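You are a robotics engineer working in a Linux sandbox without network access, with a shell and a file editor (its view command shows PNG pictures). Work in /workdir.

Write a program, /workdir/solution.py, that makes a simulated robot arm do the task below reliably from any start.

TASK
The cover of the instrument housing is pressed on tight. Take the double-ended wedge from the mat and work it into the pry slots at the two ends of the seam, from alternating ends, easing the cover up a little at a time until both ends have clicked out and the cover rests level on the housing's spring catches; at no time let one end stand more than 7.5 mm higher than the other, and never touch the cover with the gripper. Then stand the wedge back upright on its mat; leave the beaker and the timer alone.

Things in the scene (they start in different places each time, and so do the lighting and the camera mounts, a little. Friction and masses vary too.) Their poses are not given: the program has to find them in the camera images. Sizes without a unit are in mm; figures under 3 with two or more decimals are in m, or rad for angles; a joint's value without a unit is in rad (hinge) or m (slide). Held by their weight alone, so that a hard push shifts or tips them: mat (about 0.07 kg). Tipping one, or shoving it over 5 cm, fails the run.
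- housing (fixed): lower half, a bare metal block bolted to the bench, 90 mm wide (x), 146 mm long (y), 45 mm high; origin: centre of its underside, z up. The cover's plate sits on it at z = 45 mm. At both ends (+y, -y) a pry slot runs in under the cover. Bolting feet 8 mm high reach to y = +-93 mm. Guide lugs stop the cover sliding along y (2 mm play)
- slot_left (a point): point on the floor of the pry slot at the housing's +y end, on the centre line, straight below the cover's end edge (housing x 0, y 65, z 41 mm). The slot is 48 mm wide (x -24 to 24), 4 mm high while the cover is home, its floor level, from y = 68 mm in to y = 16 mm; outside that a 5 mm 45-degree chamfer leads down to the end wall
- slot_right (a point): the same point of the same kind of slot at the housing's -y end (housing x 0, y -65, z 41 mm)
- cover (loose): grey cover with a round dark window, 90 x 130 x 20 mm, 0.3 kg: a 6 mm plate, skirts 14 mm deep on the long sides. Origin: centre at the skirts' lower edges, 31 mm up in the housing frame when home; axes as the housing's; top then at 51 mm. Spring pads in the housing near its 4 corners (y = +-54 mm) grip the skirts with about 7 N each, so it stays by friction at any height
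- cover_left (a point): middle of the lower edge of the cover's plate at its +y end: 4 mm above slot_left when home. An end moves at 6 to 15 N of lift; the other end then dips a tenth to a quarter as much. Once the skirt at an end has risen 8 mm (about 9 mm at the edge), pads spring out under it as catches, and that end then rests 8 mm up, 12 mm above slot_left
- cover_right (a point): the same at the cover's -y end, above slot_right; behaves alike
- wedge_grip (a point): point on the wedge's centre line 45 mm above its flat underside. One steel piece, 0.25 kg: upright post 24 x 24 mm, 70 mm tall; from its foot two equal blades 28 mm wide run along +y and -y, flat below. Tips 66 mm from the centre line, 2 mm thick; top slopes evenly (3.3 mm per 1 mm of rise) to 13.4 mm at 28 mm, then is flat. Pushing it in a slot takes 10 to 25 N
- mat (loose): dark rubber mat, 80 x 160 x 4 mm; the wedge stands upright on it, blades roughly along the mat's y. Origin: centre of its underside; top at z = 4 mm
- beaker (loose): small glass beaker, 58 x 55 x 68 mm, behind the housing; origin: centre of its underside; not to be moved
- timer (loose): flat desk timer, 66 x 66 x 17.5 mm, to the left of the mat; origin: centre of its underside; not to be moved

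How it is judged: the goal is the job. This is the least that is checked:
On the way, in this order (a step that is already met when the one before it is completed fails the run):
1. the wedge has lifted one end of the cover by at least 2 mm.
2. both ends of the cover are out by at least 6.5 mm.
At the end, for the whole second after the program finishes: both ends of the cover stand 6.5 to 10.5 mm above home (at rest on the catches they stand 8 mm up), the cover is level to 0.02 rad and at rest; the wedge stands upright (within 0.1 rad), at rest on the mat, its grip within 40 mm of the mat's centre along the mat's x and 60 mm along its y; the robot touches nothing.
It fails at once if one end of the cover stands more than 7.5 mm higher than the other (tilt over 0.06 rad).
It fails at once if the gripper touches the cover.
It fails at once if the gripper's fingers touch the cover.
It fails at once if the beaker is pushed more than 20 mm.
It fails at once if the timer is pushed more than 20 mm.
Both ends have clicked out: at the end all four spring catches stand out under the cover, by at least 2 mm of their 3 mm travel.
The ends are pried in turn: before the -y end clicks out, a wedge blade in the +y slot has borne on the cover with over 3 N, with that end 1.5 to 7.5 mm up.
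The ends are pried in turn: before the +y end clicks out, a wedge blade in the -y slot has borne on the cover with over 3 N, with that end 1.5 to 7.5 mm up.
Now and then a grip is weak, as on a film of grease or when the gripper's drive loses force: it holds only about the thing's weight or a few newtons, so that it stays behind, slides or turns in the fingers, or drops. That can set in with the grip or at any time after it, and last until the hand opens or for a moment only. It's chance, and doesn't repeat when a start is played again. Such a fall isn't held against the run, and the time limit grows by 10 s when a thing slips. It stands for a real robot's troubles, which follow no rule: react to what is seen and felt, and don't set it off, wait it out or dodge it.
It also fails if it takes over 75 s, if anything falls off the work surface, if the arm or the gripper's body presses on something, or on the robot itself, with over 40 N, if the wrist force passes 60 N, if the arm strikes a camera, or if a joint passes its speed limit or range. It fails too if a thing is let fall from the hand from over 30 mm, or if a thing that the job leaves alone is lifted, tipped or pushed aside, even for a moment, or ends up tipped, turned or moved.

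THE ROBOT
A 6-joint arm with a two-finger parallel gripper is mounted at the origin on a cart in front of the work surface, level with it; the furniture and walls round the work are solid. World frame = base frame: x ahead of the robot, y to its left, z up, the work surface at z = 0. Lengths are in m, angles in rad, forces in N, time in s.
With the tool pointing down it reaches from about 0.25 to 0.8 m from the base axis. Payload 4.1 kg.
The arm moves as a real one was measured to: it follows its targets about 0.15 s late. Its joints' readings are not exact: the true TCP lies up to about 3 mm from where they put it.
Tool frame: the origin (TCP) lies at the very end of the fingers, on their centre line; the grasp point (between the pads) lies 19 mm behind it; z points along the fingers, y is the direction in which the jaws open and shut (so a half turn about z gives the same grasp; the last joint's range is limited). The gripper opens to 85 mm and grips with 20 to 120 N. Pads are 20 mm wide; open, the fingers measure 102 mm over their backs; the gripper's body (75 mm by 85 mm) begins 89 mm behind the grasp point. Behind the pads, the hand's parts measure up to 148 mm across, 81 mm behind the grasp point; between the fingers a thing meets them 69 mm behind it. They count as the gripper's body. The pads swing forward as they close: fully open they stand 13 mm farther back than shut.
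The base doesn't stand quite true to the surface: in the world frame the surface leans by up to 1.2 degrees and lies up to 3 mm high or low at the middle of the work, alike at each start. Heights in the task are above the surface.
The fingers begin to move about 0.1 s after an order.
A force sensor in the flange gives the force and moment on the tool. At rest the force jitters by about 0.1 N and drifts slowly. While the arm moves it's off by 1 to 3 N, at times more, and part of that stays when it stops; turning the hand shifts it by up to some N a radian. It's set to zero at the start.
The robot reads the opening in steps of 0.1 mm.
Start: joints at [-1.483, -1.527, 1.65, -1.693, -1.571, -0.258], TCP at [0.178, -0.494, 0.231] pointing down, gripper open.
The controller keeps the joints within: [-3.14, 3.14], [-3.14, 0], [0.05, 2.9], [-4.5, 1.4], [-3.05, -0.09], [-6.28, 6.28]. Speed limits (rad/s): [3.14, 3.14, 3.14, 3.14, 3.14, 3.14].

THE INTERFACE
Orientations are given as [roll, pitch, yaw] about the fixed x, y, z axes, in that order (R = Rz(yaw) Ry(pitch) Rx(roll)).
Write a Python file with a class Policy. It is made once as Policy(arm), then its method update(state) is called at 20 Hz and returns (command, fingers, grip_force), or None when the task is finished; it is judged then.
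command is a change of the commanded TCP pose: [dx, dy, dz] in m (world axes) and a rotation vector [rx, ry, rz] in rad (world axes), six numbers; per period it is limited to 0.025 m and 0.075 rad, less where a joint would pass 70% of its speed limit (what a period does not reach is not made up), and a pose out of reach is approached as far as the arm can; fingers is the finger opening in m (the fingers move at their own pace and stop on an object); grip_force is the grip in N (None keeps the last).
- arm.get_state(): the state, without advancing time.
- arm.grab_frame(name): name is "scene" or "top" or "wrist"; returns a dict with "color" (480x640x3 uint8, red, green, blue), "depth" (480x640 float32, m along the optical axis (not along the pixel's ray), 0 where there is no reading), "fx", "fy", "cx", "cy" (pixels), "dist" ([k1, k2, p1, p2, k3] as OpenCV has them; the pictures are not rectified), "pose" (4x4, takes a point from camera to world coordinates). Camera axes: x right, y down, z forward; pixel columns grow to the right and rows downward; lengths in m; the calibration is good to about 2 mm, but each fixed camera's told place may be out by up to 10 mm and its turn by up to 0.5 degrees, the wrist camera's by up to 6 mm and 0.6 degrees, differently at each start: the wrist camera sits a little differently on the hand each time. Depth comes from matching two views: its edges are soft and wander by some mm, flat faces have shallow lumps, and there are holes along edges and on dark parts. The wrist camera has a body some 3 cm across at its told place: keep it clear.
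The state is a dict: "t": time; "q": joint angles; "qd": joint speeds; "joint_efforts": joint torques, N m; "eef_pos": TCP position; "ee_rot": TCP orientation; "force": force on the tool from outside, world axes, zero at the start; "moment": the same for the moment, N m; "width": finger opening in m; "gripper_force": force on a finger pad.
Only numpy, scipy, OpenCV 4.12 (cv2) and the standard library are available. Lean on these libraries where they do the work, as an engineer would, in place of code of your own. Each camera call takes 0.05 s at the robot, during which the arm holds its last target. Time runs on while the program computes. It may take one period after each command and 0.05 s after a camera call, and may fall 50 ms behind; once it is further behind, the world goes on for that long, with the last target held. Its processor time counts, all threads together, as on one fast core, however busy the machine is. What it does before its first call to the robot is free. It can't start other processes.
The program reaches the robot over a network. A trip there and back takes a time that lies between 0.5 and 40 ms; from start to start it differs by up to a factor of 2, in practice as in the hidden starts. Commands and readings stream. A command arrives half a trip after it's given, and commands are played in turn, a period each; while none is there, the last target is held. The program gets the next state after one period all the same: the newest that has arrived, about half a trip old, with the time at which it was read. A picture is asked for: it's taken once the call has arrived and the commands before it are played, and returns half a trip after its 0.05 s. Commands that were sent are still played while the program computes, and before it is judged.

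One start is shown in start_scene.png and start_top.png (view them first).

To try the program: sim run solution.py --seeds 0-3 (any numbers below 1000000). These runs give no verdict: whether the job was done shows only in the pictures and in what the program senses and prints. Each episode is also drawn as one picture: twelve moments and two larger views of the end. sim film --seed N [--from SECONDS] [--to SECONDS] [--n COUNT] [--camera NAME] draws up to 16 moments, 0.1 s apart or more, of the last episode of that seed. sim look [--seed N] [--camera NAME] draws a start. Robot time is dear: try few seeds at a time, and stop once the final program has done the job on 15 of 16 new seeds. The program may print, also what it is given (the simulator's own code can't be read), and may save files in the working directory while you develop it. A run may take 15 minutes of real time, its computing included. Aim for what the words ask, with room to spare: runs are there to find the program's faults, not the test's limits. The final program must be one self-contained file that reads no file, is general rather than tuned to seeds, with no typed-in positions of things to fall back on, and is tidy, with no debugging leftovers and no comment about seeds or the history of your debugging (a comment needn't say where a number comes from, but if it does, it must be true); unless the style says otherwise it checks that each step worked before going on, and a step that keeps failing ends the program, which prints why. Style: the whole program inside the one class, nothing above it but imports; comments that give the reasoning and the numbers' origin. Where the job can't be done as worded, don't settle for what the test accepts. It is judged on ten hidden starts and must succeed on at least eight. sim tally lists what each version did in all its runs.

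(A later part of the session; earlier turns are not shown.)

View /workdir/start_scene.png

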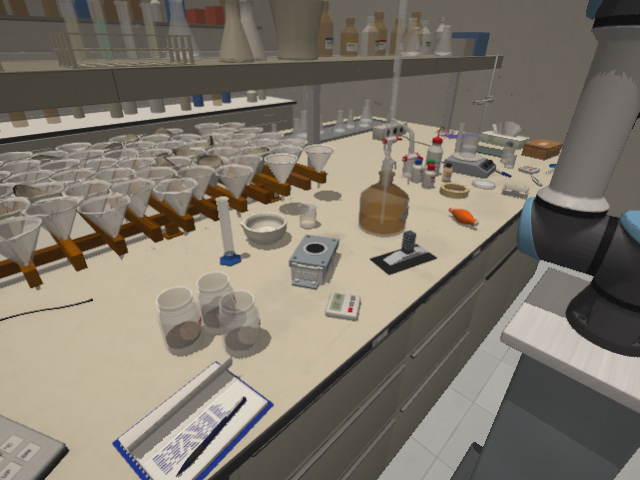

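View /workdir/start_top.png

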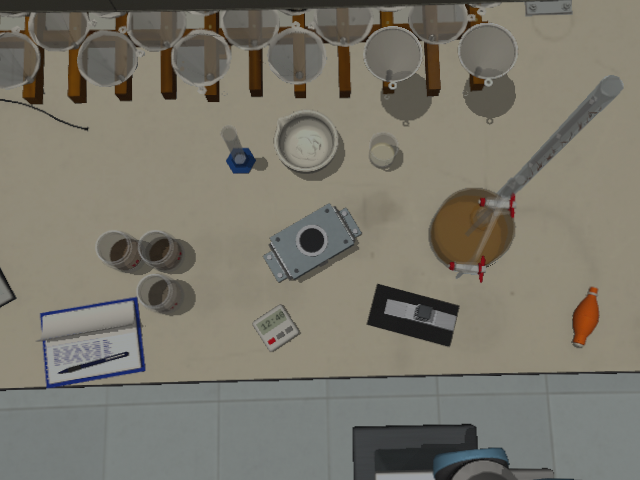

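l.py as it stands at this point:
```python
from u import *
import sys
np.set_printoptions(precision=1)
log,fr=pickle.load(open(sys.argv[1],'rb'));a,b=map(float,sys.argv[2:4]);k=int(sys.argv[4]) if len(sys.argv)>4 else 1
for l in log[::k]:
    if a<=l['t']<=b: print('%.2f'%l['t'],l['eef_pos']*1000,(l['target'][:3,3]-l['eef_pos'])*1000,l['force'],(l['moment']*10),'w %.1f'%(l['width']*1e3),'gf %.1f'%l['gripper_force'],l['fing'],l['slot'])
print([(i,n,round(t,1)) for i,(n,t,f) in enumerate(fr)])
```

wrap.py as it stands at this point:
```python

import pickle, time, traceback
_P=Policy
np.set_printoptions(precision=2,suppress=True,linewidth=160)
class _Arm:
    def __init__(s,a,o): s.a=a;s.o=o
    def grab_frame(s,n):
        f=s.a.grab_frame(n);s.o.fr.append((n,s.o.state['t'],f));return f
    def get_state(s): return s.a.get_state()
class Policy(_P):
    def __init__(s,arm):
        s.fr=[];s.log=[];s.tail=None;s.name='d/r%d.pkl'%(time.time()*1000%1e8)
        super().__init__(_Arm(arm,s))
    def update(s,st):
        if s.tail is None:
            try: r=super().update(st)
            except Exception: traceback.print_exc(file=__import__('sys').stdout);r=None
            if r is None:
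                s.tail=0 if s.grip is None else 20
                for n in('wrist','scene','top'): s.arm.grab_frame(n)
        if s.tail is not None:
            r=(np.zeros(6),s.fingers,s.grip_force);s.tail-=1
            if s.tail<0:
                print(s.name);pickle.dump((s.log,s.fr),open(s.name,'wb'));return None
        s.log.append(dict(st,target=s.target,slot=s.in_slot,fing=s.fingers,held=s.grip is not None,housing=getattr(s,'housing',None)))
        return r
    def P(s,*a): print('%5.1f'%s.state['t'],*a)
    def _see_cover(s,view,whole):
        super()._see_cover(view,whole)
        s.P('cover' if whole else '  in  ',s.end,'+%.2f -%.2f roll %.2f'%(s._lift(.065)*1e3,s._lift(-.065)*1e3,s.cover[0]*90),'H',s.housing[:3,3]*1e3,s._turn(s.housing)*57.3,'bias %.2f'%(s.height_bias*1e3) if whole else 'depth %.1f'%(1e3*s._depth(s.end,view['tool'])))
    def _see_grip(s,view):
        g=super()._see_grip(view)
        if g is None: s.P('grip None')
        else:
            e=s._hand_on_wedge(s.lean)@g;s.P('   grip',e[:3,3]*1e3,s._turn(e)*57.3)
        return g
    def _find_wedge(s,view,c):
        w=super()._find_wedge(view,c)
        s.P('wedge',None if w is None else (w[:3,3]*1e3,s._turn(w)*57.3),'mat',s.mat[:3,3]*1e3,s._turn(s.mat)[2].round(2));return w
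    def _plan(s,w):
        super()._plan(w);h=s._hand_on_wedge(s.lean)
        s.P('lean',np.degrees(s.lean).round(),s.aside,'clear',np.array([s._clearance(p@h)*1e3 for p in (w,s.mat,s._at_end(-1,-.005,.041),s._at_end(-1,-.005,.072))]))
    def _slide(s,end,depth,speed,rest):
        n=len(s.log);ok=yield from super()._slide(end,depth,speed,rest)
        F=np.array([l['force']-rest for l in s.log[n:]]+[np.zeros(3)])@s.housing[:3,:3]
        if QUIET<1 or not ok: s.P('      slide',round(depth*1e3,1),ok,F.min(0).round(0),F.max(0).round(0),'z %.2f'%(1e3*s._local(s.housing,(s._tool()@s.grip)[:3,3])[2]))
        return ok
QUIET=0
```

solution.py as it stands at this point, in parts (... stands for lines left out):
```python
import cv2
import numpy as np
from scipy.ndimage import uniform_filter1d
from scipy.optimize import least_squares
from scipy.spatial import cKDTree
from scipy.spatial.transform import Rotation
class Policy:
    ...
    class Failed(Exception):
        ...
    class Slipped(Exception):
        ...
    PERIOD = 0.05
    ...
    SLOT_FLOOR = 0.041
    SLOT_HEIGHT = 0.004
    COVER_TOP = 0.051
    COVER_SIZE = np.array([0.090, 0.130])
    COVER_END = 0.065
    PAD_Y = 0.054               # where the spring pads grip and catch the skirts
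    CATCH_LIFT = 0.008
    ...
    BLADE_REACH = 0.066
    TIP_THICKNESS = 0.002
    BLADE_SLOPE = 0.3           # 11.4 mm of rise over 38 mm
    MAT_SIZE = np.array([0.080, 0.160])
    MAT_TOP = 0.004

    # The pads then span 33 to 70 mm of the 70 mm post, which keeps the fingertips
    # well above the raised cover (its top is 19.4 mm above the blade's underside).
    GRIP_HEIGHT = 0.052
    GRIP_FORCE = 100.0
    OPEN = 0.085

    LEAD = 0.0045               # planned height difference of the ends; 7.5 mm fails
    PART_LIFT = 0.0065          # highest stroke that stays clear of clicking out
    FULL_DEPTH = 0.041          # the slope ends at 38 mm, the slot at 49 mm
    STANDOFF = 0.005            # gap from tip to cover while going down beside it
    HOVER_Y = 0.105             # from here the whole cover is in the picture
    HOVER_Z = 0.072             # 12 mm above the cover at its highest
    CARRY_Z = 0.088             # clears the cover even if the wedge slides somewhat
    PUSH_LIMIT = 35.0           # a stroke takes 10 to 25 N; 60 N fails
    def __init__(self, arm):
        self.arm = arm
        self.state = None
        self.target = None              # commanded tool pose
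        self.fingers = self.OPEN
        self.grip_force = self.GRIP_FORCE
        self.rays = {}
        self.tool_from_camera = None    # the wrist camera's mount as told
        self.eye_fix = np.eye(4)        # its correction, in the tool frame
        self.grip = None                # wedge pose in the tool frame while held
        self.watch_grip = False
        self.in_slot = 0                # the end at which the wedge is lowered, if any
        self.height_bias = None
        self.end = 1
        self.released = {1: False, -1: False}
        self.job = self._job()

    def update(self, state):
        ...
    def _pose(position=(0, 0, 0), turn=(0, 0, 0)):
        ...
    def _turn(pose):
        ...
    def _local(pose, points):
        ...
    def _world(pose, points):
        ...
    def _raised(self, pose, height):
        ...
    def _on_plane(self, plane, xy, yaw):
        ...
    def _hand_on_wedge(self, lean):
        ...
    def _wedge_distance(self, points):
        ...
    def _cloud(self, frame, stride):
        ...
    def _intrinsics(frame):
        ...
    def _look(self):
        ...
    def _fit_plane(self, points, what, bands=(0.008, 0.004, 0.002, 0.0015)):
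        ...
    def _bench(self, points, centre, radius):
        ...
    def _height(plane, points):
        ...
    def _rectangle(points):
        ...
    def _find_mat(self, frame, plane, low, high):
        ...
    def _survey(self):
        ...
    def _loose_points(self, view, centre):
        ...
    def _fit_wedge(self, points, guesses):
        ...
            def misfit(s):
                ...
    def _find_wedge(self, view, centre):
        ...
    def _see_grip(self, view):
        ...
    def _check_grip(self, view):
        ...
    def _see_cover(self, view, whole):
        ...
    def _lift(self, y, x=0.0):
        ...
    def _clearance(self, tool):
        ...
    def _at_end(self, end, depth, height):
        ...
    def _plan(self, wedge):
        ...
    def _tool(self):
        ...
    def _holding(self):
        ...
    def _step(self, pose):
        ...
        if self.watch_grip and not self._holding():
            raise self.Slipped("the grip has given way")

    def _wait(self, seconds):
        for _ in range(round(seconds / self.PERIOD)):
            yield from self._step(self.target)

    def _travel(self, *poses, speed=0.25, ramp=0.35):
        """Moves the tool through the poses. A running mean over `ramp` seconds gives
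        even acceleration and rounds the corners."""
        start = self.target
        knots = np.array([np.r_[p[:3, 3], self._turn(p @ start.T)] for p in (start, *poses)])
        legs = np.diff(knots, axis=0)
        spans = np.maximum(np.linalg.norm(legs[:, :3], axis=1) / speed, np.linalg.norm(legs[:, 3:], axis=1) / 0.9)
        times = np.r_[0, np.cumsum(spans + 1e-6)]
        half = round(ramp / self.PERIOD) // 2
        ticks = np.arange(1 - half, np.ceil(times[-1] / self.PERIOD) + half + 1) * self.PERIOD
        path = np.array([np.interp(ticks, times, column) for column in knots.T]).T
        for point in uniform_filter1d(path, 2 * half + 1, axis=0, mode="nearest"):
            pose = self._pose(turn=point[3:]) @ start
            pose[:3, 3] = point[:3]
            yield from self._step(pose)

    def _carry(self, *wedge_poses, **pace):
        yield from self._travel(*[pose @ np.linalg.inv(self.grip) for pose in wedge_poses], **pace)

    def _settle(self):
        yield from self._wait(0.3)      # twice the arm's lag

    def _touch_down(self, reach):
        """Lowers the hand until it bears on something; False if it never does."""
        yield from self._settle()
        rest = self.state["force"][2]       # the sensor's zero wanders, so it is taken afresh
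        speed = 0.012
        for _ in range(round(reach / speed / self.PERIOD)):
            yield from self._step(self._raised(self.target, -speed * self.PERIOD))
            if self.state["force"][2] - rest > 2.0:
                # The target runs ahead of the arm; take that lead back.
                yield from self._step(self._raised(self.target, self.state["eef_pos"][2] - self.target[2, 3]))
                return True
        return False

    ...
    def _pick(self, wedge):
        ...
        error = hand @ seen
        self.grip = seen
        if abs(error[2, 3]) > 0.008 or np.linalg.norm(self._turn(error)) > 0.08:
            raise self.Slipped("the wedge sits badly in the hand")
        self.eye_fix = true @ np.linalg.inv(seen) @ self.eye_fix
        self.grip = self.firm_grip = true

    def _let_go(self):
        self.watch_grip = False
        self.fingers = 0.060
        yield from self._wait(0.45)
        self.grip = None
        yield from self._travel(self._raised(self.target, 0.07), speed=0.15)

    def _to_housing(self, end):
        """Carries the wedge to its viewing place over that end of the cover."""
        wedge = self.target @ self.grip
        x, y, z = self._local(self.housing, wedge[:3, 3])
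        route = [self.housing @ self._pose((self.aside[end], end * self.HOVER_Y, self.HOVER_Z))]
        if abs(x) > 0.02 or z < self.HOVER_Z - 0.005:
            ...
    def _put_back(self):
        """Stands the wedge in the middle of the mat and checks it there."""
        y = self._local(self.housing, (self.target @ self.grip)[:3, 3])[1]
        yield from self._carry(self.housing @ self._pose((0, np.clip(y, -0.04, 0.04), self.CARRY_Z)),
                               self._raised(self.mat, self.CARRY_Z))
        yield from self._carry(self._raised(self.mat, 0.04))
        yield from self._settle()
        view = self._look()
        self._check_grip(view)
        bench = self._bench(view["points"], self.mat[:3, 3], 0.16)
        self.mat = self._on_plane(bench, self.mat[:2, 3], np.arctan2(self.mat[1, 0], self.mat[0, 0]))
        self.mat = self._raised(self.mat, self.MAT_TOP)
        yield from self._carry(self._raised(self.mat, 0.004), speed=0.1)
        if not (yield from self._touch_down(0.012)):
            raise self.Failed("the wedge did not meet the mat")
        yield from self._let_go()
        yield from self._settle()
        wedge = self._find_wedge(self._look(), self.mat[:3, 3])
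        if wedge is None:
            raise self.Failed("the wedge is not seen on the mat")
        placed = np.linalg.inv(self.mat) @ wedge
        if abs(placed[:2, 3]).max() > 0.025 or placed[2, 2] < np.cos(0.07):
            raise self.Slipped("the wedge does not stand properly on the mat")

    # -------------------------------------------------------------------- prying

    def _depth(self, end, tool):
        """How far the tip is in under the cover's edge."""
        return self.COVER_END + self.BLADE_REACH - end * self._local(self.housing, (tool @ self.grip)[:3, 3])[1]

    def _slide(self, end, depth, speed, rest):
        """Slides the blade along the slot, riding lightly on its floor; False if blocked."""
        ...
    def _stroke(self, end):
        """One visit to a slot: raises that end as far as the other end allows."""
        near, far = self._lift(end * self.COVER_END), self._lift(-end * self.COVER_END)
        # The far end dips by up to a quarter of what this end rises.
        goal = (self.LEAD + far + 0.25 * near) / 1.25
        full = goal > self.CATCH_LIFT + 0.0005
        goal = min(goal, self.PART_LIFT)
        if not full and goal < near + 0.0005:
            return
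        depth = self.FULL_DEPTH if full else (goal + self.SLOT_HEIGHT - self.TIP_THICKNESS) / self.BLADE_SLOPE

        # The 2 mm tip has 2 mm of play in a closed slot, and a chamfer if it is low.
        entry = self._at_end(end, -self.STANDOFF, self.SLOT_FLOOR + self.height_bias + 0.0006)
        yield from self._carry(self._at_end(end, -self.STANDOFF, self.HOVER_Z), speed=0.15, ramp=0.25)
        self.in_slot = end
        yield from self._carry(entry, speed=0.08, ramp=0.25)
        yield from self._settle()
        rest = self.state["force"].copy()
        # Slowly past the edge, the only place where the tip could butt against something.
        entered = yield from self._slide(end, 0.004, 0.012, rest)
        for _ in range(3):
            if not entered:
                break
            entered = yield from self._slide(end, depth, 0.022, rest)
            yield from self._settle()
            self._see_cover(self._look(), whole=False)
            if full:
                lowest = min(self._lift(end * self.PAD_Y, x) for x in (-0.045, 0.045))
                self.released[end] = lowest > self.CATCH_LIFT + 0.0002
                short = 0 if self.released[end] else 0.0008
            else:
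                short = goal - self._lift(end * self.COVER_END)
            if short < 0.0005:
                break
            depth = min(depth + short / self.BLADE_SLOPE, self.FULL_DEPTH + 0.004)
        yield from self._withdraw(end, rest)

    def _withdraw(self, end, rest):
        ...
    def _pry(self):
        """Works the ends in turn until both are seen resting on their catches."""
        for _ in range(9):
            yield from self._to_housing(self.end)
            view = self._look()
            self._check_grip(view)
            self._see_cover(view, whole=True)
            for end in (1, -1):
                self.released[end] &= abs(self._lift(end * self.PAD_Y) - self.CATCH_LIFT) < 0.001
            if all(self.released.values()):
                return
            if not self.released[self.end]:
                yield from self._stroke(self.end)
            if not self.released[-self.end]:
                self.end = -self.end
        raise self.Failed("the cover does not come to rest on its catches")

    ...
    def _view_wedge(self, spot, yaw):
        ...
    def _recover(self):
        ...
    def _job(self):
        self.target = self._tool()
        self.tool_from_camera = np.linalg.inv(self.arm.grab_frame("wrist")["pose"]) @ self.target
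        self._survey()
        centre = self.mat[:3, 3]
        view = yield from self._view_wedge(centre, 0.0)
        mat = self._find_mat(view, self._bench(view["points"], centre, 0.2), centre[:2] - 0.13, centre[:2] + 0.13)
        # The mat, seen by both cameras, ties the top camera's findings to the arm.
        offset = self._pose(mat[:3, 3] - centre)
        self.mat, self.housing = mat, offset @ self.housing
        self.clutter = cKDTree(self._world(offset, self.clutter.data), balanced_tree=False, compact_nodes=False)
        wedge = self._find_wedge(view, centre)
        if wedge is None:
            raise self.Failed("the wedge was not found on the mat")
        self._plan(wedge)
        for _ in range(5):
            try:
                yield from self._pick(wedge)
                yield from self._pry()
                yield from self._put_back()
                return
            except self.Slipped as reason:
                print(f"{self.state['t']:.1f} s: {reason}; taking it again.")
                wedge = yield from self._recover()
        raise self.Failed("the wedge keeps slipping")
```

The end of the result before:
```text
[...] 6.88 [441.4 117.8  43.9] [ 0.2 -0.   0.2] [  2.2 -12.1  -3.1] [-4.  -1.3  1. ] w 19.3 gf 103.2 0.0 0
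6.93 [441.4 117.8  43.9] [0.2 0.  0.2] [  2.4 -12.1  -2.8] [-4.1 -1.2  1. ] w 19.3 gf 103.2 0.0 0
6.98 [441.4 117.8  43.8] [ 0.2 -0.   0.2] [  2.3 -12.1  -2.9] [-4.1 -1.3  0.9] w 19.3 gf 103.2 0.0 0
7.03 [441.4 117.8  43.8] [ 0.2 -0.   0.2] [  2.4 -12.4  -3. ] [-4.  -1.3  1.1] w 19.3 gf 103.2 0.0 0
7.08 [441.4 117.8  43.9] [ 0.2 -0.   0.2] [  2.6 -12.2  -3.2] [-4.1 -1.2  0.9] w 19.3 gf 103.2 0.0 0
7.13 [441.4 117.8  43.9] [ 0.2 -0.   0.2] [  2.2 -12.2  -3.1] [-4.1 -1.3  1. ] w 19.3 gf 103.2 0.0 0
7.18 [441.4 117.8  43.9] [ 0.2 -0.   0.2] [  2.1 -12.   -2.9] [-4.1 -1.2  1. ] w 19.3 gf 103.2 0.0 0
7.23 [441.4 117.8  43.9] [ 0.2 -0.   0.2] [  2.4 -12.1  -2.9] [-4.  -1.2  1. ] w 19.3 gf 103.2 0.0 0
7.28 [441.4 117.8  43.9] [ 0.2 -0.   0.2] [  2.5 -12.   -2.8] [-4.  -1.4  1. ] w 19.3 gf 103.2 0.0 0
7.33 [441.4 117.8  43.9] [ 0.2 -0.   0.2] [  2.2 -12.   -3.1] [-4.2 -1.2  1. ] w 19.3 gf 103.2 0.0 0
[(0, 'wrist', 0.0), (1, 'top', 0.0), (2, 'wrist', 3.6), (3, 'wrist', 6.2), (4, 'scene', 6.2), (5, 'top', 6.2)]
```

```bash
cd /workdir; cat > ed.py <<'E'
import re
s=open('solution.py').read()
def rep(a,b):
    global s
    assert s.count(a)==1,(s.count(a),a)
    s=s.replace(a,b)
def func(name,new):
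    global s
    m=re.search(r'    def %s\(.*?\n(?=\n    (def |@|# ---)|\Z)'%name,s,re.S);assert m,name
    s=s[:m.start()]+new.strip('\n')+'\n'+s[m.end():]
def save(): open('solution.py','w').write(s)
E
cat > e1.py <<'E'
from ed import *
rep("    OPEN = 0.085\n","    GENTLE_FORCE = 20.0         # the gripper's least; it cannot jam a tilted wedge hard\n    OPEN = 0.085\n    AJAR = 0.056                # 16 mm clear of the post on either side\n")
rep("        self.height_bias = None\n","        self.rest = None                # force reading with the wedge hanging free\n        self.height_bias = None\n")
func('_travel','''
    def _travel(self, *poses, speed=0.25, ramp=0.35):
        """Moves the tool through the poses. A running mean over `ramp` seconds gives
        even acceleration and rounds the corners."""
        start, force = self.target, self.state["force"]
        knots = np.array([np.r_[p[:3, 3], self._turn(p @ start.T)] for p in (start, *poses)])
        legs = np.diff(knots, axis=0)
        spans = np.maximum(np.linalg.norm(legs[:, :3], axis=1) / speed, np.linalg.norm(legs[:, 3:], axis=1) / 0.9)
        times = np.r_[0, np.cumsum(spans + 1e-6)]
        half = round(ramp / self.PERIOD) // 2
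        ticks = np.arange(1 - half, np.ceil(times[-1] / self.PERIOD) + half + 1) * self.PERIOD
        path = np.array([np.interp(ticks, times, column) for column in knots.T]).T
        for point in uniform_filter1d(path, 2 * half + 1, axis=0, mode="nearest"):
            pose = self._pose(turn=point[3:]) @ start
            pose[:3, 3] = point[:3]
            yield from self._step(pose)
            # A moving sensor errs by a few newtons; far more means the load has met something.
            if self.grip is not None and np.linalg.norm(self.state["force"] - force) > 20:
                yield from self._halt()
                raise self.Slipped("the wedge has run into something")

    def _halt(self):
        """The target runs ahead of the arm; this takes that lead back."""
        lead = np.clip(self.target[:3, 3] - self.state["eef_pos"], -0.014, 0.014)
        yield from self._step(self._pose(-lead) @ self.target)
''')
rep('''                # The target runs ahead of the arm; take that lead back.
                yield from self._step(self._raised(self.target, self.state["eef_pos"][2] - self.target[2, 3]))
''','''                yield from self._halt()
''')
func('_pick','''
    def _grasp_pose(self, wedge):
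        """Tool pose on the post, following a tilted wedge as far as the clutter allows."""
        if wedge[2, 2] < np.cos(0.6):
            raise self.Failed("the wedge has fallen over")
        if wedge[1, 1] < 0:
            wedge = wedge @ self._pose(turn=(0, 0, np.pi))
        tilt = np.cross((0, 0, 1), wedge[:3, 2])
        post = self._pose((0, 0, self.GRIP_HEIGHT))
        for share in (0, 0.5, 1):
            pose = wedge @ post
            pose[:3, :3] = self._pose(turn=-share * tilt)[:3, :3] @ pose[:3, :3]
            pose = pose @ np.linalg.inv(post) @ self._hand_on_wedge(self.lean)
            if self._clearance(pose) > 0.01:
                break
        return pose

    def _pick(self, wedge):
        """Grips the wedge, lifts it and measures how it sits in the hand."""
        tool = self._grasp_pose(wedge)
        self.fingers, self.grip_force = self.AJAR, self.GENTLE_FORCE
        yield from self._travel(self._pose(-0.05 * tool[:3, 2]) @ tool)
        yield from self._travel(tool, speed=0.12)
        yield from self._wait(0.1)
        self.rest = self.state["force"]
        self.fingers = 0.0
        yield from self._wait(0.5)
        hand = self._hand_on_wedge(self.lean)
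        self.grip = np.linalg.inv(hand)
        # A wedge that fell with its tip in a slot must come out before it can go up.
        for end in (1, -1):
            x, y, z = self._local(self.housing, self._world(wedge, np.array([[0, 1, 0], [0, -1, 0]]) * self.BLADE_REACH)).T
            under = (abs(x) < 0.045) & (end * y > 0) & (end * y < self.COVER_END + self.STANDOFF) & (z < 0.048)
            if under.any():
                self.in_slot = end
                yield from self._back_out(self.COVER_END + self.STANDOFF - (end * y)[under].min())
        self.grip_force = self.GRIP_FORCE
        yield from self._travel(self._raised(self.target, 0.02), speed=0.08)
        self.in_slot = 0
        self.watch_grip = True
        yield from self._settle()
        seen = self._see_grip(self._look())
        if seen is None:
            raise self.Slipped("the wedge did not come with the hand")
        error = hand @ seen
        if abs(error[2, 3]) > 0.006 or np.linalg.norm(self._turn(error)) > 0.08:
            raise self.Slipped("the wedge sits badly in the hand")
        # The pads centre the post and square it to the jaws' axis, so whatever else
        # the camera reports in those respects is its own mounting error.
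        true = self._pose(turn=np.cross(seen[:3, 1], (0, 1, 0))) @ seen
        true[:3, 3] = seen[:3, 3] * (1, 0, 1)
        self.eye_fix = true @ np.linalg.inv(seen) @ self.eye_fix
        self.grip = self.firm_grip = true
''')
func('_let_go','''
    def _let_go(self):
        self.watch_grip = False
        self.fingers = self.AJAR
        yield from self._wait(0.45)
        self.grip, self.in_slot = None, 0
        yield from self._travel(self._pose(-0.06 * self.target[:3, 2]) @ self.target, speed=0.15)
''')
func('_slide','''
    def _slide(self, end, distance, speed, play=0.002):
        """Slides the blade into the slot (out of it if distance is negative), riding
        lightly on its floor within `play` of the present height; False if blocked."""
        up, risen = self.housing[:3, 2], 0.0
        steps = int(np.ceil(abs(distance) / speed / self.PERIOD))
        for _ in range(steps):
            force = self.state["force"] - self.rest
            if np.linalg.norm(force) > (self.PUSH_LIMIT if distance > 0 else 50):
                yield from self._halt()
                return False
            # The arm is some 20 N/mm stiff and lags, hence the low gain on the 2 N set point.
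            rise = np.clip(8e-6 * (force @ up - 2.0), -0.002 - risen, play - risen)
            risen += rise
            yield from self._step(self._pose(-end * self.housing[:3, 1] * distance / steps + up * rise) @ self.target)
        return True

    def _back_out(self, distance, speed=0.02, play=0.01):
        if not (yield from self._slide(self.in_slot, -distance, speed, play)):
            raise self.Failed("the wedge is stuck in the slot")
        yield from self._wait(0.15)
''')
rep("def _depth(self, end, tool):","def _depth(self, end):")
rep("(tool @ self.grip)[:3, 3])[1]","(self.target @ self.grip)[:3, 3])[1]")
rep('rest = self.state["force"].copy()','self.rest = self.state["force"]')
rep("self._slide(end, 0.004, 0.012, rest)","self._slide(end, self.STANDOFF + 0.004, 0.012)")
rep("self._slide(end, depth, 0.022, rest)","self._slide(end, depth - self._depth(end), 0.022)")
rep("        yield from self._withdraw(end, rest)\n","""        yield from self._back_out(self._depth(end) + self.STANDOFF, speed=0.04, play=0.002)
        yield from self._carry(self._at_end(end, -self.STANDOFF, self.HOVER_Z), speed=0.12, ramp=0.25)
        self.in_slot = 0
        # A wedge that had stayed behind would be driven into the cover by the next move.
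        yield from self._wait(0.15)
        self._check_grip(self._look())
""")
func('_withdraw','@@')
rep("\n@@\n","")
func('_recover','''
    def _free_from_slot(self):
        """Draws a loosely held wedge out of the slot, which bears it meanwhile."""
        for opening in (0.028, 0.036):      # narrow, so the pads still keep it from toppling
            if self._holding():
                break
            self.fingers = opening
            yield from self._wait(0.35)
            self.fingers = 0.0
            yield from self._wait(0.4)
        if self._holding():
            yield from self._back_out(self._depth(self.in_slot) + self.STANDOFF)

    def _set_down(self):
        """Stands a badly held wedge on the nearer level place, the mat or the cover."""
        seen = self._see_grip(self._look())
        if seen is not None:
            self.grip = np.linalg.inv(self._hand_on_wedge(self.lean))
            self.grip[:3, 3] = seen[:3, 3]      # a few degrees of roll right themselves
        wedge = self.target @ self.grip
        on_mat, on_housing = self._local(self.mat, wedge[:3, 3]), self._local(self.housing, wedge[:3, 3])
        if abs(on_mat[:2]).max() < 0.04:
            place = wedge @ self._pose((0, 0, -on_mat[2]))
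        elif self.height_bias is None or abs(on_housing[0]) > 0.05:
            place = self.mat
        else:
            y = np.clip(on_housing[1], -0.035, 0.035)
            place = self.housing @ self._pose((0, y, self.COVER_TOP + self._lift(y)))
        # Unless it is there already, it goes over at a height that clears the cover.
        if np.linalg.norm((place - wedge)[:2, 3]) > 0.005:
            clear = self.COVER_TOP + (0.0 if self.height_bias is None else max(self._lift(0.065), self._lift(-0.065)))
            lifted = self._raised(wedge, max(clear + 0.006 - on_housing[2], 0))
            yield from self._carry(lifted, speed=0.08)
            yield from self._carry(self._raised(place, lifted[2, 3] - place[2, 3]), speed=0.12)
            yield from self._settle()
            seen = self._see_grip(self._look())     # it may have slid on
            if seen is None and self.state["width"] < 0.012:
                return
            if seen is not None:
                self.grip[:3, 3] = seen[:3, 3]
        gap = (self.target @ self.grip)[2, 3] - place[2, 3]
        margin = 0.04 if seen is None else 0.006
        if gap > margin:
            yield from self._travel(self._raised(self.target, margin - gap), speed=0.08)
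        if gap > 0.002:
            yield from self._touch_down(min(gap, margin) + 0.002)

    def _recover(self):
        """Gets the wedge out of the hand without a fall, if it is still there, and finds it."""
        self.watch_grip = False
        if self.grip is None:
            spot = self.mat[:3, 3]
        else:
            if self.in_slot:
                self.grip_force = self.GENTLE_FORCE
            yield from self._settle()
            if self.in_slot and self._depth(self.in_slot) > -0.002 and self.state["width"] > 0.012:
                yield from self._free_from_slot()
            self.in_slot = 0
            if self.state["width"] > 0.012:
                yield from self._set_down()
            spot = (self.target @ self.grip)[:3, 3]
            yield from self._let_go()
        yield from self._settle()
        wedge = self._find_wedge(self._look(), spot)
        if wedge is None:
            view = yield from self._view_wedge(np.r_[spot[:2], self.housing[2, 3] + 0.03], 0.0)
            wedge = self._find_wedge(view, spot)
        if wedge is None:
            raise self.Failed("the wedge is lost")
        return wedge
''')
rep('''        for _ in range(5):
            try:
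                yield from self._pick(wedge)
                yield from self._pry()
''','''        for _ in range(6):
            try:
                if wedge is None:
                    wedge = yield from self._recover()
                yield from self._pick(wedge)
                if not self.opened:
                    yield from self._pry()
''')
rep('''                wedge = yield from self._recover()
        raise''','''                wedge = None
        raise''')
rep('''            if all(self.released.values()):
                return''','''            if all(self.released.values()):
                self.opened = True
                return''')
rep("        self.job = self._job()","        self.opened = False\n        self.job = self._job()")
save()
w=open('wrap.py').read()
w=w.replace("s._depth(s.end,view['tool'])","s._depth(s.end)").replace("def _slide(s,end,depth,speed,rest):","def _slide(s,end,depth,speed,play=.002):").replace("_slide(end,depth,speed,rest)","_slide(end,depth,speed,play)").replace("-rest for","-s.rest for")
open('wrap.py','w').write(w)
E
python3 e1.py; cat solution.py wrap.py > dev.py; sim run dev.py --seeds 0
```

```text
seed 0: ran (47.24 s, 1.38 s of it while the program computed)
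  peaks (forces smoothed over 0.04 s; joint_speed as a share of its limit): {'wrist_N': 30.57, 'joint_speed': 0.56}
  printed:
      4.2 wedge (array([443.34, 121.37,   6.72]), array([ -0.38,  -0.09, -28.13])) mat [441.99 133.95   6.86] -0.31
      4.2 lean 0.0 {1: 0, -1: 0} clear [54.38 65.58 22.91 24.61]
      7.6    grip [ 0.1   2.03 -1.21] [ 0.36 -0.22  0.51]
     10.2    grip [-0.02 -0.38 -1.27] [ 0.08 -0.19 -0.18]
     10.2 cover 1 +-0.05 -0.05 roll 0.05 H [580.36 250.92   6.46] [-0.4  -0.47 14.99] bias 0.10
     12.4       slide 9.0 True [-0. -0. -0.] [ 2. 15.  4.] z 41.56
     13.1       slide 14.7 True [-1.  0.  0.] [ 1. 22.  6.] z 42.13
     13.4   in   1 +1.80 --0.03 roll 0.02 H [580.36 250.92   6.94] [-0.45 -0.54 14.99] depth 18.8
     13.8       slide 6.1 True [-1.  0.  0.] [ 0. 22.  5.] z 41.64
     14.1   in   1 +3.68 --0.06 roll 0.01 H [580.36 250.92   6.85] [-0.44 -0.54 14.99] depth 24.9
     14.9       slide -29.9 True [-0. -2. -3.] [ 1. 20.  2.] z 41.24
     15.7    grip [-0.02  0.19 -1.28] [-0.1  -0.27 -0.27]
     17.4    grip [-0.02 -0.1  -1.27] [ 0.07 -0.11 -0.35]
     17.4 cover -1 +3.50 --0.13 roll -0.01 H [580.37 248.03   2.56] [-0.4  -0.42 14.62] bias 0.10
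     19.6       slide 9.0 True [-0. -1. -0.] [0. 0. 0.] z 41.26
     20.7       slide 23.9 True [ -1. -20.  -3.] [1. 0. 3.] z 41.48
     21.0   in   -1 +2.90 -3.94 roll -0.15 H [580.37 248.03   2.52] [-0.35 -0.45 14.62] depth 27.9
     21.5       slide 8.1 True [ -0. -20.   0.] [0. 0. 3.] z 41.67
     21.8   in   -1 +2.55 -6.42 roll -0.13 H [580.37 248.03   2.65] [-0.34 -0.43 14.62] depth 36.0
     22.9       slide -41.0 True [ -0. -18.  -2.] [2. 3. 3.] z 40.78
     23.7    grip [ 0.03 -0.61 -1.25] [ 0.28 -0.29 -0.14]
     25.4    grip [-0.08 -0.33 -1.26] [ 0.12 -0.09 -0.1 ]
     25.4 cover 1 +2.35 -6.12 roll -0.13 H [579.87 252.98   6.62] [-0.36 -0.59 15.24] bias 0.10
     27.6       slide 9.0 True [-0. -0. -0.] [1. 2. 1.] z 41.37
     29.3       slide 36.9 True [-1.  0.  0.] [ 1. 19.  4.] z 41.32
     29.6   in   1 +9.30 -5.04 roll -0.81 H [579.87 252.98   6.48] [-0.36 -0.54 15.24] depth 41.0
     30.8       slide -46.0 True [-0. -2. -2.] [1. 2. 3.] z 41.26
     31.6    grip [ 0.13 -0.55 -1.27] [ 0.22 -0.2   0.01]
     33.3    grip [-0.15 -0.68 -1.26] [ 0.19 -0.08 -0.22]
     33.3 cover -1 +8.76 -4.85 roll -0.76 H [581.27 248.35   2.62] [-0.39 -0.41 14.01] bias 0.10
     35.5       slide 9.0 True [-0. -1. -1.] [0. 0. 0.] z 41.19
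     37.2       slide 37.0 True [ -2. -17.  -1.] [1. 0. 5.] z 41.51
     37.5   in   -1 +7.98 -8.66 roll 0.07 H [581.27 248.35   2.8 ] [-0.38 -0.43 14.01] depth 41.0
     38.8       slide -46.0 True [-1. -7. -1.] [1. 3. 3.] z 40.48
     39.6    grip [-0.17 -0.62 -1.23] [0.17 0.01 0.21]
     40.4    grip [-0.    0.16 -1.25] [-0.04 -0.32 -0.07]
     40.4 cover -1 +7.96 -7.98 roll 0.06 H [581.01 251.22   2.52] [-0.39 -0.45 14.77] bias 0.10
     42.5    grip [ 0.01 -0.22 -1.26] [ 0.11 -0.07  0.11]
     45.7 wedge (array([441.44, 132.05,   6.4 ]), array([ -0.28,  -0.03, -18.4 ])) mat [441.99 133.95   6.47] -0.31
    Done: the cover rests on its catches and the wedge stands on the mat.
    d/r18399881.pkl
seed 0 drawn, picture: /workdir/pics/film_5_0.png
1 run
```

View /workdir/pics/film_5_0.png

```bash
cd /workdir; python3 l.py d/r18399881.pkl 11.4 15 | cut -c1-130;python3 l.py d/r18399881.pkl 35.4 38.9 2| cut -c1-130
```

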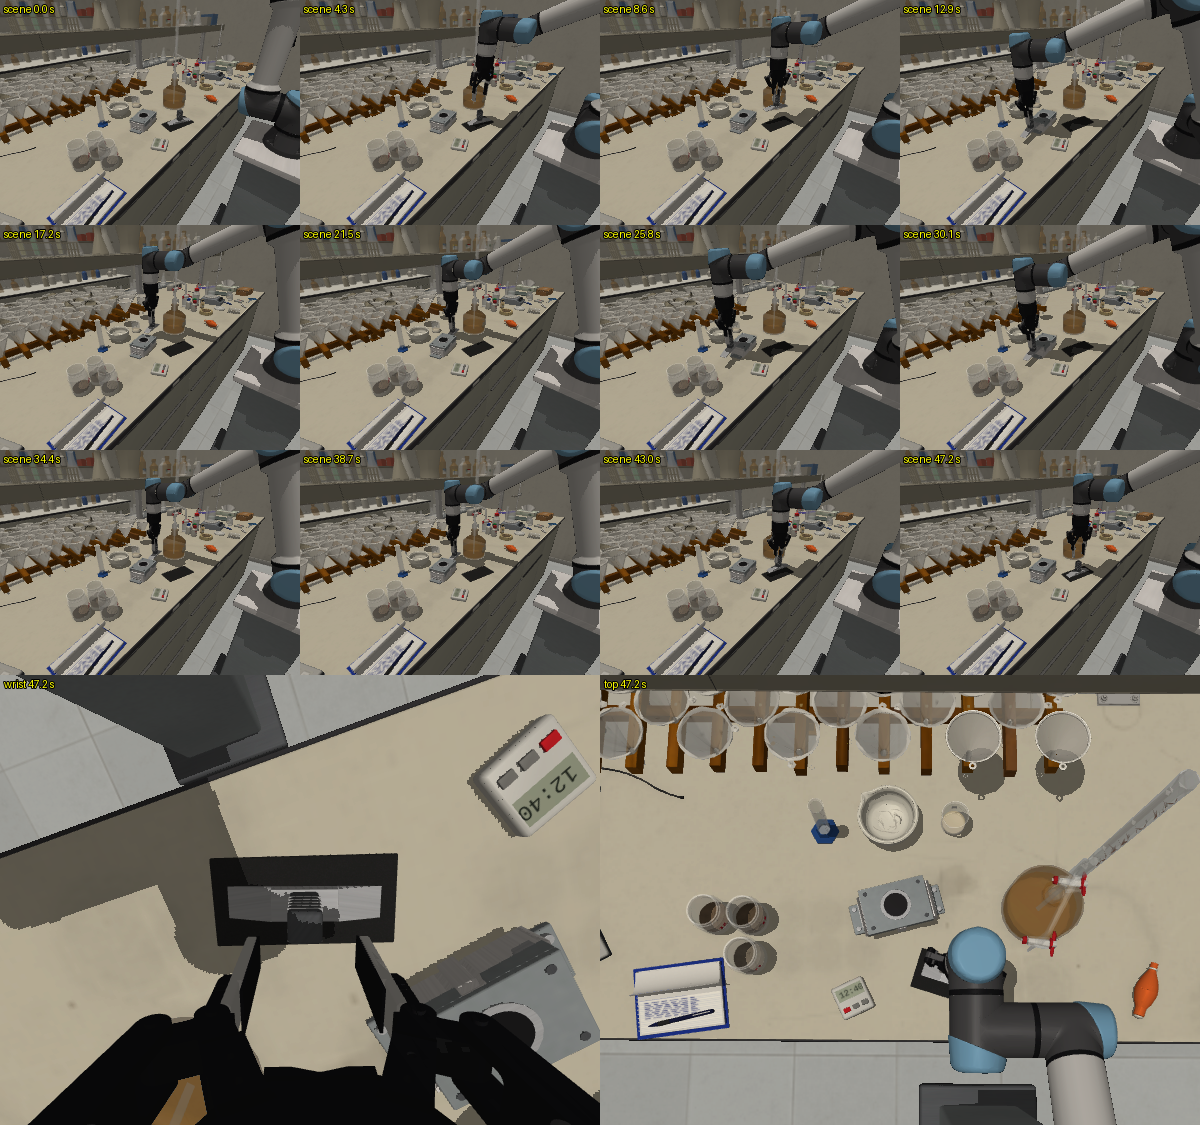

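```text
11.42 [544.3 383.1  82.6] [ 0.3  0.1 -1.3] [ 5.1 -8.8 -3.1] [-2.5 -2.   0.5] w 19.8 gf 98.5 0.0 1
11.47 [544.3 383.1  81.8] [ 0.3  0.1 -0.5] [ 5.  -8.3 -3.1] [-2.4 -2.   0.5] w 19.8 gf 98.5 0.0 1
11.52 [544.3 383.1  81.4] [ 0.2  0.1 -0.1] [ 5.2 -8.2 -2.6] [-2.5 -2.1  0.6] w 19.8 gf 98.5 0.0 1
11.57 [544.3 383.1  81.2] [0.2 0.1 0.1] [ 5.2 -8.1 -2.4] [-2.4 -2.1  0.5] w 19.8 gf 98.5 0.0 1
11.62 [544.3 383.1  81.1] [ 0.3 -0.5  0.2] [ 5.1 -8.2 -2.6] [-2.4 -2.1  0.6] w 19.8 gf 98.5 0.0 1
11.67 [544.3 383.1  81.1] [ 0.5 -1.   0.2] [ 5.  -8.4 -2.3] [-2.5 -2.   0.5] w 19.8 gf 98.5 0.0 1
11.72 [544.4 383.   81.1] [ 0.5 -1.4  0.2] [ 5.1 -8.1 -2.4] [-2.3 -2.2  0.5] w 19.8 gf 98.5 0.0 1
11.77 [544.4 382.8  81.1] [ 0.7 -1.8  0.2] [ 5.2 -8.3 -2.4] [-2.3 -2.1  0.5] w 19.8 gf 98.5 0.0 1
11.82 [544.5 382.5  81. ] [ 0.7 -2.   0.2] [ 5.3 -8.3 -2.7] [-2.3 -2.1  0.5] w 19.8 gf 98.5 0.0 1
11.87 [544.6 382.   81. ] [ 0.7 -2.1  0.2] [ 4.9 -8.3 -2.5] [-2.3 -2.1  0.6] w 19.8 gf 98.5 0.0 1
11.92 [544.8 381.6  81. ] [ 0.8 -2.2  0.3] [ 5.7 -8.2 -2.4] [-2.3 -2.1  0.6] w 19.8 gf 98.5 0.0 1
11.97 [544.9 381.1  81. ] [ 0.8 -2.3  0.2] [ 5.  -6.3 -2.4] [ 3.1 -0.7  0.5] w 19.8 gf 98.5 0.0 1
12.02 [545.  380.8  81.1] [ 0.9 -2.6  0.2] [ 4.4 -4.3 -2.1] [10.4  1.2  0.4] w 19.8 gf 98.4 0.0 1
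12.07 [545.  380.6  81.1] [ 0.9 -2.9  0.1] [ 3.9 -2.3 -1.2] [17.5  3.6  0.3] w 19.8 gf 98.5 0.0 1
12.12 [545.1 380.4  81.2] [ 1.  -3.2  0.1] [ 3.2  0.2 -0.6] [24.7  5.7  0.1] w 19.8 gf 98.5 0.0 1
12.17 [545.1 380.2  81.3] [ 1.1 -3.5 -0. ] [ 2.3  2.4 -0.2] [31.9  7.7 -0. ] w 19.8 gf 98.5 0.0 1
12.22 [545.2 380.   81.3] [ 1.2 -3.9 -0.1] [1.5 4.8 0.4] [39.2  9.8 -0.1] w 19.8 gf 98.5 0.0 1
12.27 [545.2 379.8  81.4] [ 1.3 -4.2 -0.1] [0.7 6.7 0.8] [46.5 11.8 -0.2] w 19.8 gf 98.5 0.0 1
12.32 [545.5 378.6  81.4] [ 1.2 -3.6 -0.1] [ 6.2 -6.7 -1.1] [ 0.1 -3.1  0.5] w 19.8 gf 99.1 0.0 1
12.37 [546.  377.1  81.2] [ 0.8 -2.7  0. ] [ 4.8 -6.6 -0.1] [ 0.3 -1.1  0.6] w 19.8 gf 99.2 0.0 1
12.42 [546.2 376.5  81.3] [ 0.9 -3.   0.1] [ 4.2 -6.5 -0.6] [ 0.4 -1.   0.5] w 19.8 gf 99.2 0.0 1
12.47 [546.4 375.9  81.3] [ 1.  -3.4  0.1] [ 4.6 -6.2 -0.3] [ 0.6 -1.   0.6] w 19.8 gf 99.2 0.0 1
12.52 [546.6 375.3  81.3] [ 1.1 -3.8  0.1] [ 5.  -6.3 -0.8] [ 0.8 -1.1  0.6] w 19.8 gf 99.2 0.0 1
12.57 [546.8 374.5  81.3] [ 1.2 -4.1  0.1] [ 4.8 -6.  -0.8] [ 0.8 -1.1  0.5] w 19.8 gf 99.2 0.0 1
12.62 [547.  373.7  81.3] [ 1.2 -4.2  0.1] [ 4.8 -6.5 -0.5] [ 0.7 -1.2  0.7] w 19.8 gf 99.2 0.0 1
12.67 [547.2 372.7  81.2] [ 1.2 -4.3  0.1] [ 4.4 -6.9 -1. ] [ 0.5 -1.3  0.6] w 19.8 gf 99.2 0.0 1
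12.72 [547.5 371.8  81.2] [ 1.3 -4.4  0.1] [ 4.4 -6.  -1.1] [ 3.2 -0.5  0.5] w 19.8 gf 99.0 0.0 1
12.77 [547.7 371.1  81.3] [ 1.3 -4.7  0.1] [ 3.5 -2.6  0.3] [14.1  2.8  0.2] w 19.8 gf 99.0 0.0 1
12.82 [547.8 370.5  81.4] [ 1.5 -5.1 -0. ] [2.4 0.8 0.6] [25.   6.1  0.1] w 19.8 gf 99.0 0.0 1
12.87 [548.  370.   81.5] [ 1.6 -5.6 -0.1] [1.3 4.1 1.7] [36.4  9.3 -0.2] w 19.8 gf 99.0 0.0 1
12.92 [548.1 369.5  81.6] [ 1.8 -6.1 -0.2] [0.2 7.6 2.2] [48.4 12.6 -0.4] w 19.8 gf 99.0 0.0 1
12.97 [548.2 369.   81.8] [ 1.9 -6.7 -0.3] [-0.3 10.2  2.8] [57.5 14.8 -0.5] w 19.8 gf 99.0 0.0 1
13.02 [548.3 368.4  81.9] [ 2.  -7.  -0.3] [-0.4 12.6  2.8] [65.  16.5 -0.5] w 19.8 gf 99.0 0.0 1
13.07 [548.5 367.5  81.9] [ 2.1 -7.2 -0.3] [-0.1 13.4  2.3] [65.7 15.8 -0.5] w 19.8 gf 98.9 0.0 1
13.12 [548.8 366.6  81.9] [ 1.9 -6.3 -0.4] [-0.9 12.3  1.9] [63.8 15.8 -0.3] w 19.8 gf 98.8 0.0 1
13.17 [549.  365.6  81.9] [ 1.6 -5.3 -0.4] [-1.  11.9  1.6] [62.5 15.6 -0.3] w 19.8 gf 98.8 0.0 1
13.22 [549.2 364.7  81.9] [ 1.4 -4.3 -0.3] [-0.8 11.6  1.4] [62.4 15.5 -0.4] w 19.8 gf 98.9 0.0 1
13.27 [549.4 364.   81.9] [ 1.2 -3.7 -0.3] [-1.  12.6  0.8] [64.3 15.7 -0.6] w 19.8 gf 98.9 0.0 1
13.32 [549.5 363.7  81.9] [ 1.2 -3.3 -0.3] [-0.6 11.2  1. ] [62.1 15.3 -0.4] w 19.8 gf 99.0 0.0 1
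13.37 [549.5 363.5  81.9] [ 1.1 -3.2 -0.3] [-1.2 12.5  1.4] [64.7 16.1 -0.4] w 19.8 gf 99.0 0.0 1
13.42 [549.5 363.4  81.9] [ 1.4 -4.  -0.3] [-1.1 12.1  1.2] [63.  15.5 -0.4] w 19.8 gf 99.0 0.0 1
13.54 [549.6 363.3  81.9] [ 1.6 -4.9 -0.3] [-1.3 12.2  1.3] [63.8 15.7 -0.4] w 19.8 gf 99.0 0.0 1
13.59 [549.6 363.3  81.9] [ 1.8 -5.9 -0.3] [-1.4 13.4  1.4] [67.  16.8 -0.4] w 19.8 gf 99.1 0.0 1
13.64 [549.7 362.9  81.9] [ 2.  -6.5 -0.2] [-1.  12.5  0.7] [65.2 15.9 -0.5] w 19.8 gf 99.1 0.0 1
13.69 [549.8 362.2  81.9] [ 2.1 -6.7 -0.2] [-0.6 12.9  1.8] [64.7 16.1 -0.6] w 19.8 gf 99.2 0.0 1
13.74 [550.  361.3  81.9] [ 2.2 -6.9 -0.2] [-0.6 12.7  1.4] [64.8 16.1 -0.6] w 19.8 gf 99.2 0.0 1
13.79 [550.3 360.4  81.8] [ 1.9 -6.  -0.1] [-0.8 12.5  0.2] [64.2 15.3 -0.6] w 19.8 gf 98.9 0.0 1
13.84 [550.5 359.5  81.8] [ 1.7 -5.  -0.1] [-0.8 12.9  0.3] [64.9 15.7 -0.5] w 19.8 gf 99.0 0.0 1
13.89 [550.8 358.5  81.8] [ 1.4 -4.1 -0.1] [-0.6 12.8  0.4] [64.1 15.7 -0.6] w 19.8 gf 99.1 0.0 1
13.94 [550.9 357.9  81.8] [ 1.3 -3.5 -0.1] [-1.  11.4 -0.2] [60.5 14.9 -0.4] w 19.8 gf 99.0 0.0 1
13.99 [551.  357.6  81.8] [ 1.2 -3.1 -0.1] [-0.5 11.  -0.7] [58.8 14.  -0.4] w 19.8 gf 98.9 0.0 1
14.04 [551.1 357.4  81.8] [ 1.1 -2.9 -0.1] [-0.6 11.6 -0.5] [60.1 14.7 -0.5] w 19.8 gf 99.0 0.0 1
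14.09 [551.1 357.3  81.8] [ 0.6 -0.9 -0.1] [-0.6 11.1 -0.6] [59.2 14.4 -0.4] w 19.8 gf 99.0 0.0 1
14.21 [551.1 357.2  81.8] [ 0.1  1.1 -0.1] [-0.5 11.3 -0.3] [60.1 14.6 -0.5] w 19.8 gf 99.0 0.0 1
14.26 [551.  357.4  81.8] [-0.4  2.8 -0.2] [-0.1  9.5 -1.2] [54.9 13.2 -0.4] w 19.8 gf 98.9 0.0 1
14.31 [550.9 357.7  81.7] [-0.8  4.4 -0.1] [ 1.6  4.6 -2.7] [39.   8.1 -0. ] w 19.8 gf 99.0 0.0 1
14.36 [550.8 358.2  81.5] [-1.2  5.9  0.1] [ 3.6 -2.5 -4.7] [17.   1.4  0.1] w 19.8 gf 99.1 0.0 1
14.41 [550.7 358.8  81.3] [-1.5  7.2  0.2] [  5.9 -10.   -5.6] [-6.8 -4.7  0.4] w 19.8 gf 99.2 0.0 1
14.46 [550.5 359.7  81.1] [-1.9  8.2  0.4] [  5.7 -10.3  -2.5] [-7.6 -3.5  0.6] w 19.8 gf 99.5 0.0 1
14.51 [550.1 361.7  81.2] [-2.   8.1  0.2] [ 5.3 -8.2 -1.9] [-2.4 -2.   0.5] w 19.8 gf 99.3 0.0 1
14.56 [549.6 363.7  81.3] [-2.   8.1  0.1] [ 5.2 -8.9 -2.7] [-2.6 -2.   0.6] w 19.8 gf 99.3 0.0 1
14.61 [549.1 365.5  81.2] [-2.   8.1  0.2] [ 5.5 -9.2 -2.3] [-3.7 -2.4  0.6] w 19.8 gf 99.3 0.0 1
14.66 [548.6 367.4  81.2] [-2.1  8.2  0.1] [ 5.1 -9.1 -2.4] [-4.2 -2.7  0.6] w 19.8 gf 99.3 0.0 1
14.71 [548.1 369.3  81.2] [-2.1  8.2  0.1] [ 5.4 -9.3 -1.9] [-5.  -2.6  0.5] w 19.8 gf 99.5 0.0 1
14.76 [547.6 371.2  81.2] [-2.1  8.2  0.1] [ 5.5 -9.5 -1.7] [-5.7 -3.1  0.5] w 19.8 gf 99.6 0.0 1
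14.81 [547.1 373.1  81.2] [-2.2  8.3  0. ] [ 5.9 -9.3 -0.9] [-6.2 -3.2  0.5] w 19.8 gf 99.6 0.0 1
14.86 [546.6 375.   81.2] [-2.2  8.3  0. ] [ 5.2 -9.9 -1.5] [-6.8 -3.4  0.6] w 19.8 gf 99.6 0.0 1
14.91 [546.1 376.9  81.2] [-1.7  6.4  0. ] [  5.2 -10.   -1.4] [-7.  -3.5  0.5] w 19.8 gf 99.6 0.0 1
14.96 [545.6 378.8  81.2] [-1.2  4.5  0. ] [ 5.3 -9.5 -0.8] [-6.9 -3.4  0.5] w 19.8 gf 99.7 0.0 1
[(0, 'wrist', 0.0), (1, 'top', 0.0), (2, 'wrist', 4.2), (3, 'wrist', 7.6), (4, 'wrist', 10.2), (5, 'wrist', 13.4), (6, 'wrist', 14
35.48 [611.8 124.1  79.1] [-0.4  2.3  0.2] [ 5.2 -9.  -2.7] [-2.8 -2.1  0.6] w 19.8 gf 99.9 0.0 -1
35.58 [611.5 125.2  79. ] [-0.6  3.3  0.2] [ 5.5 -9.2 -2.4] [-2.8 -2.   0.6] w 19.8 gf 99.9 0.0 -1
35.68 [611.2 126.5  78.9] [-0.9  4.1  0.1] [ 5.4 -9.1 -2.8] [-2.8 -2.1  0.6] w 19.8 gf 99.9 0.0 -1
35.78 [610.7 128.4  78.9] [-0.9  4.4  0.1] [ 5.4 -9.  -2.7] [-2.8 -2.   0.6] w 19.8 gf 99.9 0.0 -1
35.88 [610.2 130.4  78.8] [-0.9  4.4  0.2] [ 4.9 -9.1 -2.4] [-2.8 -2.   0.5] w 19.8 gf 99.9 0.0 -1
35.98 [609.7 132.5  78.8] [-0.9  4.4  0.2] [ 5.5 -8.8 -2.2] [-2.7 -2.1  0.6] w 19.8 gf 99.9 0.0 -1
36.08 [609.2 134.6  78.7] [-0.9  4.5  0.2] [ 5.3 -8.6 -2.2] [-2.7 -2.1  0.6] w 19.8 gf 99.9 0.0 -1
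36.18 [608.7 136.7  78.7] [-0.9  4.4  0.1] [ 5.4 -8.8 -2.7] [-2.6 -2.2  0.6] w 19.8 gf 99.9 0.0 -1
36.28 [608.1 138.8  78.6] [-0.9  4.5  0.2] [ 5.2 -9.2 -2.5] [-3.4 -2.2  0.5] w 19.8 gf 99.9 0.0 -1
36.38 [607.7 140.9  78.6] [-1.   4.5  0.1] [ 5.1 -9.7 -2.1] [-4.5 -2.3  0.5] w 19.8 gf 100.0 0.0 -1
36.48 [607.2 142.9  78.7] [-1.1  4.6  0. ] [ 5.7 -9.9 -1.2] [-5.5 -2.6  0.5] w 19.8 gf 100.0 0.0 -1
36.58 [606.7 145.   78.7] [-1.1  4.6 -0. ] [  5.6 -10.2  -0.1] [-6.7 -2.8  0.6] w 19.8 gf 100.1 0.0 -1
36.68 [606.3 146.8  78.7] [-1.2  4.9 -0.1] [  5.9 -14.7   0.5] [-20.2  -4.5   0.7] w 19.8 gf 100.3 0.0 -1
36.78 [606.1 147.9  78.9] [-1.6  6.  -0.3] [  6.9 -21.8   2.1] [-42.5  -7.9   1.4] w 19.8 gf 100.7 0.0 -1
36.88 [605.8 149.5  79. ] [-1.8  6.4 -0.4] [  8.3 -23.7   2.3] [-49.6 -11.5   1.5] w 19.8 gf 100.8 0.0 -1
36.98 [605.4 151.4  79.1] [-1.9  6.6 -0.4] [  9.  -24.7   3.3] [-52.8 -12.8   1.4] w 19.8 gf 100.9 0.0 -1
37.08 [604.9 153.5  79.1] [-1.9  6.6 -0.4] [  8.7 -24.8   1.9] [-50.6 -13.1   1.3] w 19.8 gf 100.7 0.0 -1
37.18 [604.4 155.7  79.1] [-1.9  6.6 -0.4] [  8.8 -24.4   1.7] [-49.5 -12.9   1.2] w 19.8 gf 100.7 0.0 -1
37.28 [603.8 157.9  79.1] [-1.4  4.4 -0.4] [  8.9 -15.9  -2.5] [-18.4 -10.9   0.6] w 19.8 gf 100.0 0.0 -1
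37.38 [603.  160.7  78.9] [-0.5  1.6 -0.2] [  6.8 -13.6   0.2] [-15.7  -5.9   0.6] w 19.8 gf 100.4 0.0 -1
37.48 [602.8 161.3  78.9] [-0.4  0.9 -0.2] [  6.6 -14.5   0.8] [-18.1  -6.    0.7] w 19.8 gf 100.5 0.0 -1
37.65 [602.8 161.4  78.9] [ 0.6 -2.9 -0.2] [  6.7 -15.    1.5] [-20.1  -5.9   0.7] w 19.8 gf 100.5 0.0 -1
37.75 [602.9 160.9  78.8] [ 1.4 -6.1 -0. ] [ 6.3 -8.3 -1.1] [ 1.  -4.6  0.3] w 19.8 gf 100.0 0.0 -1
37.85 [603.3 159.   78.7] [ 2.  -7.9  0.1] [ 4.5 -5.8 -0.2] [ 7.4 -0.6  0.6] w 19.8 gf 100.1 0.0 -1
37.95 [604.1 155.4  78.7] [ 2.  -8.   0.1] [ 5.3 -6.7 -0.5] [ 2.2 -1.2  0.7] w 19.8 gf 100.1 0.0 -1
38.05 [605.  151.7  78.7] [ 2.1 -8.   0.2] [ 4.6 -7.3 -1.5] [ 0.8 -1.4  0.6] w 19.8 gf 100.2 0.0 -1
38.15 [605.9 147.9  78.6] [ 2.1 -8.   0.2] [ 4.9 -7.6 -1.8] [-0.1 -1.5  0.6] w 19.8 gf 100.2 0.0 -1
38.25 [606.8 144.2  78.6] [ 2.1 -7.9  0.2] [ 4.8 -8.  -2.1] [-1.  -1.8  0.6] w 19.8 gf 100.2 0.0 -1
38.35 [607.8 140.4  78.6] [ 2.1 -7.9  0.2] [ 5.2 -7.6 -1.9] [-1.6 -1.9  0.6] w 19.8 gf 100.1 0.0 -1
38.45 [608.7 136.7  78.6] [ 2.1 -7.9  0.2] [ 5.1 -7.8 -2.8] [-2.3 -1.9  0.4] w 19.8 gf 100.1 0.0 -1
38.55 [609.6 132.9  78.5] [ 2.1 -7.9  0.2] [ 4.9 -7.8 -2.5] [-2.4 -2.1  0.5] w 19.8 gf 100.1 0.0 -1
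38.65 [610.5 129.2  78.5] [ 2.1 -7.9  0.2] [ 5.  -7.6 -3.2] [-2.3 -1.9  0.6] w 19.8 gf 100.1 0.0 -1
38.75 [611.5 125.5  78.5] [ 2.1 -7.8  0.2] [ 5.5 -7.7 -3. ] [-2.4 -2.1  0.6] w 19.8 gf 100.1 0.0 -1
38.85 [612.4 121.8  78.5] [ 1.2 -4.1  0.3] [ 5.2 -8.2 -2.8] [-2.5 -2.   0.5] w 19.8 gf 100.1 0.0 -1
[(0, 'wrist', 0.0), (1, 'top', 0.0), (2, 'wrist', 4.2), (3, 'wrist', 7.6), (4, 'wrist', 10.2), (5, 'wrist', 13.4), (6, 'wrist', 14
```

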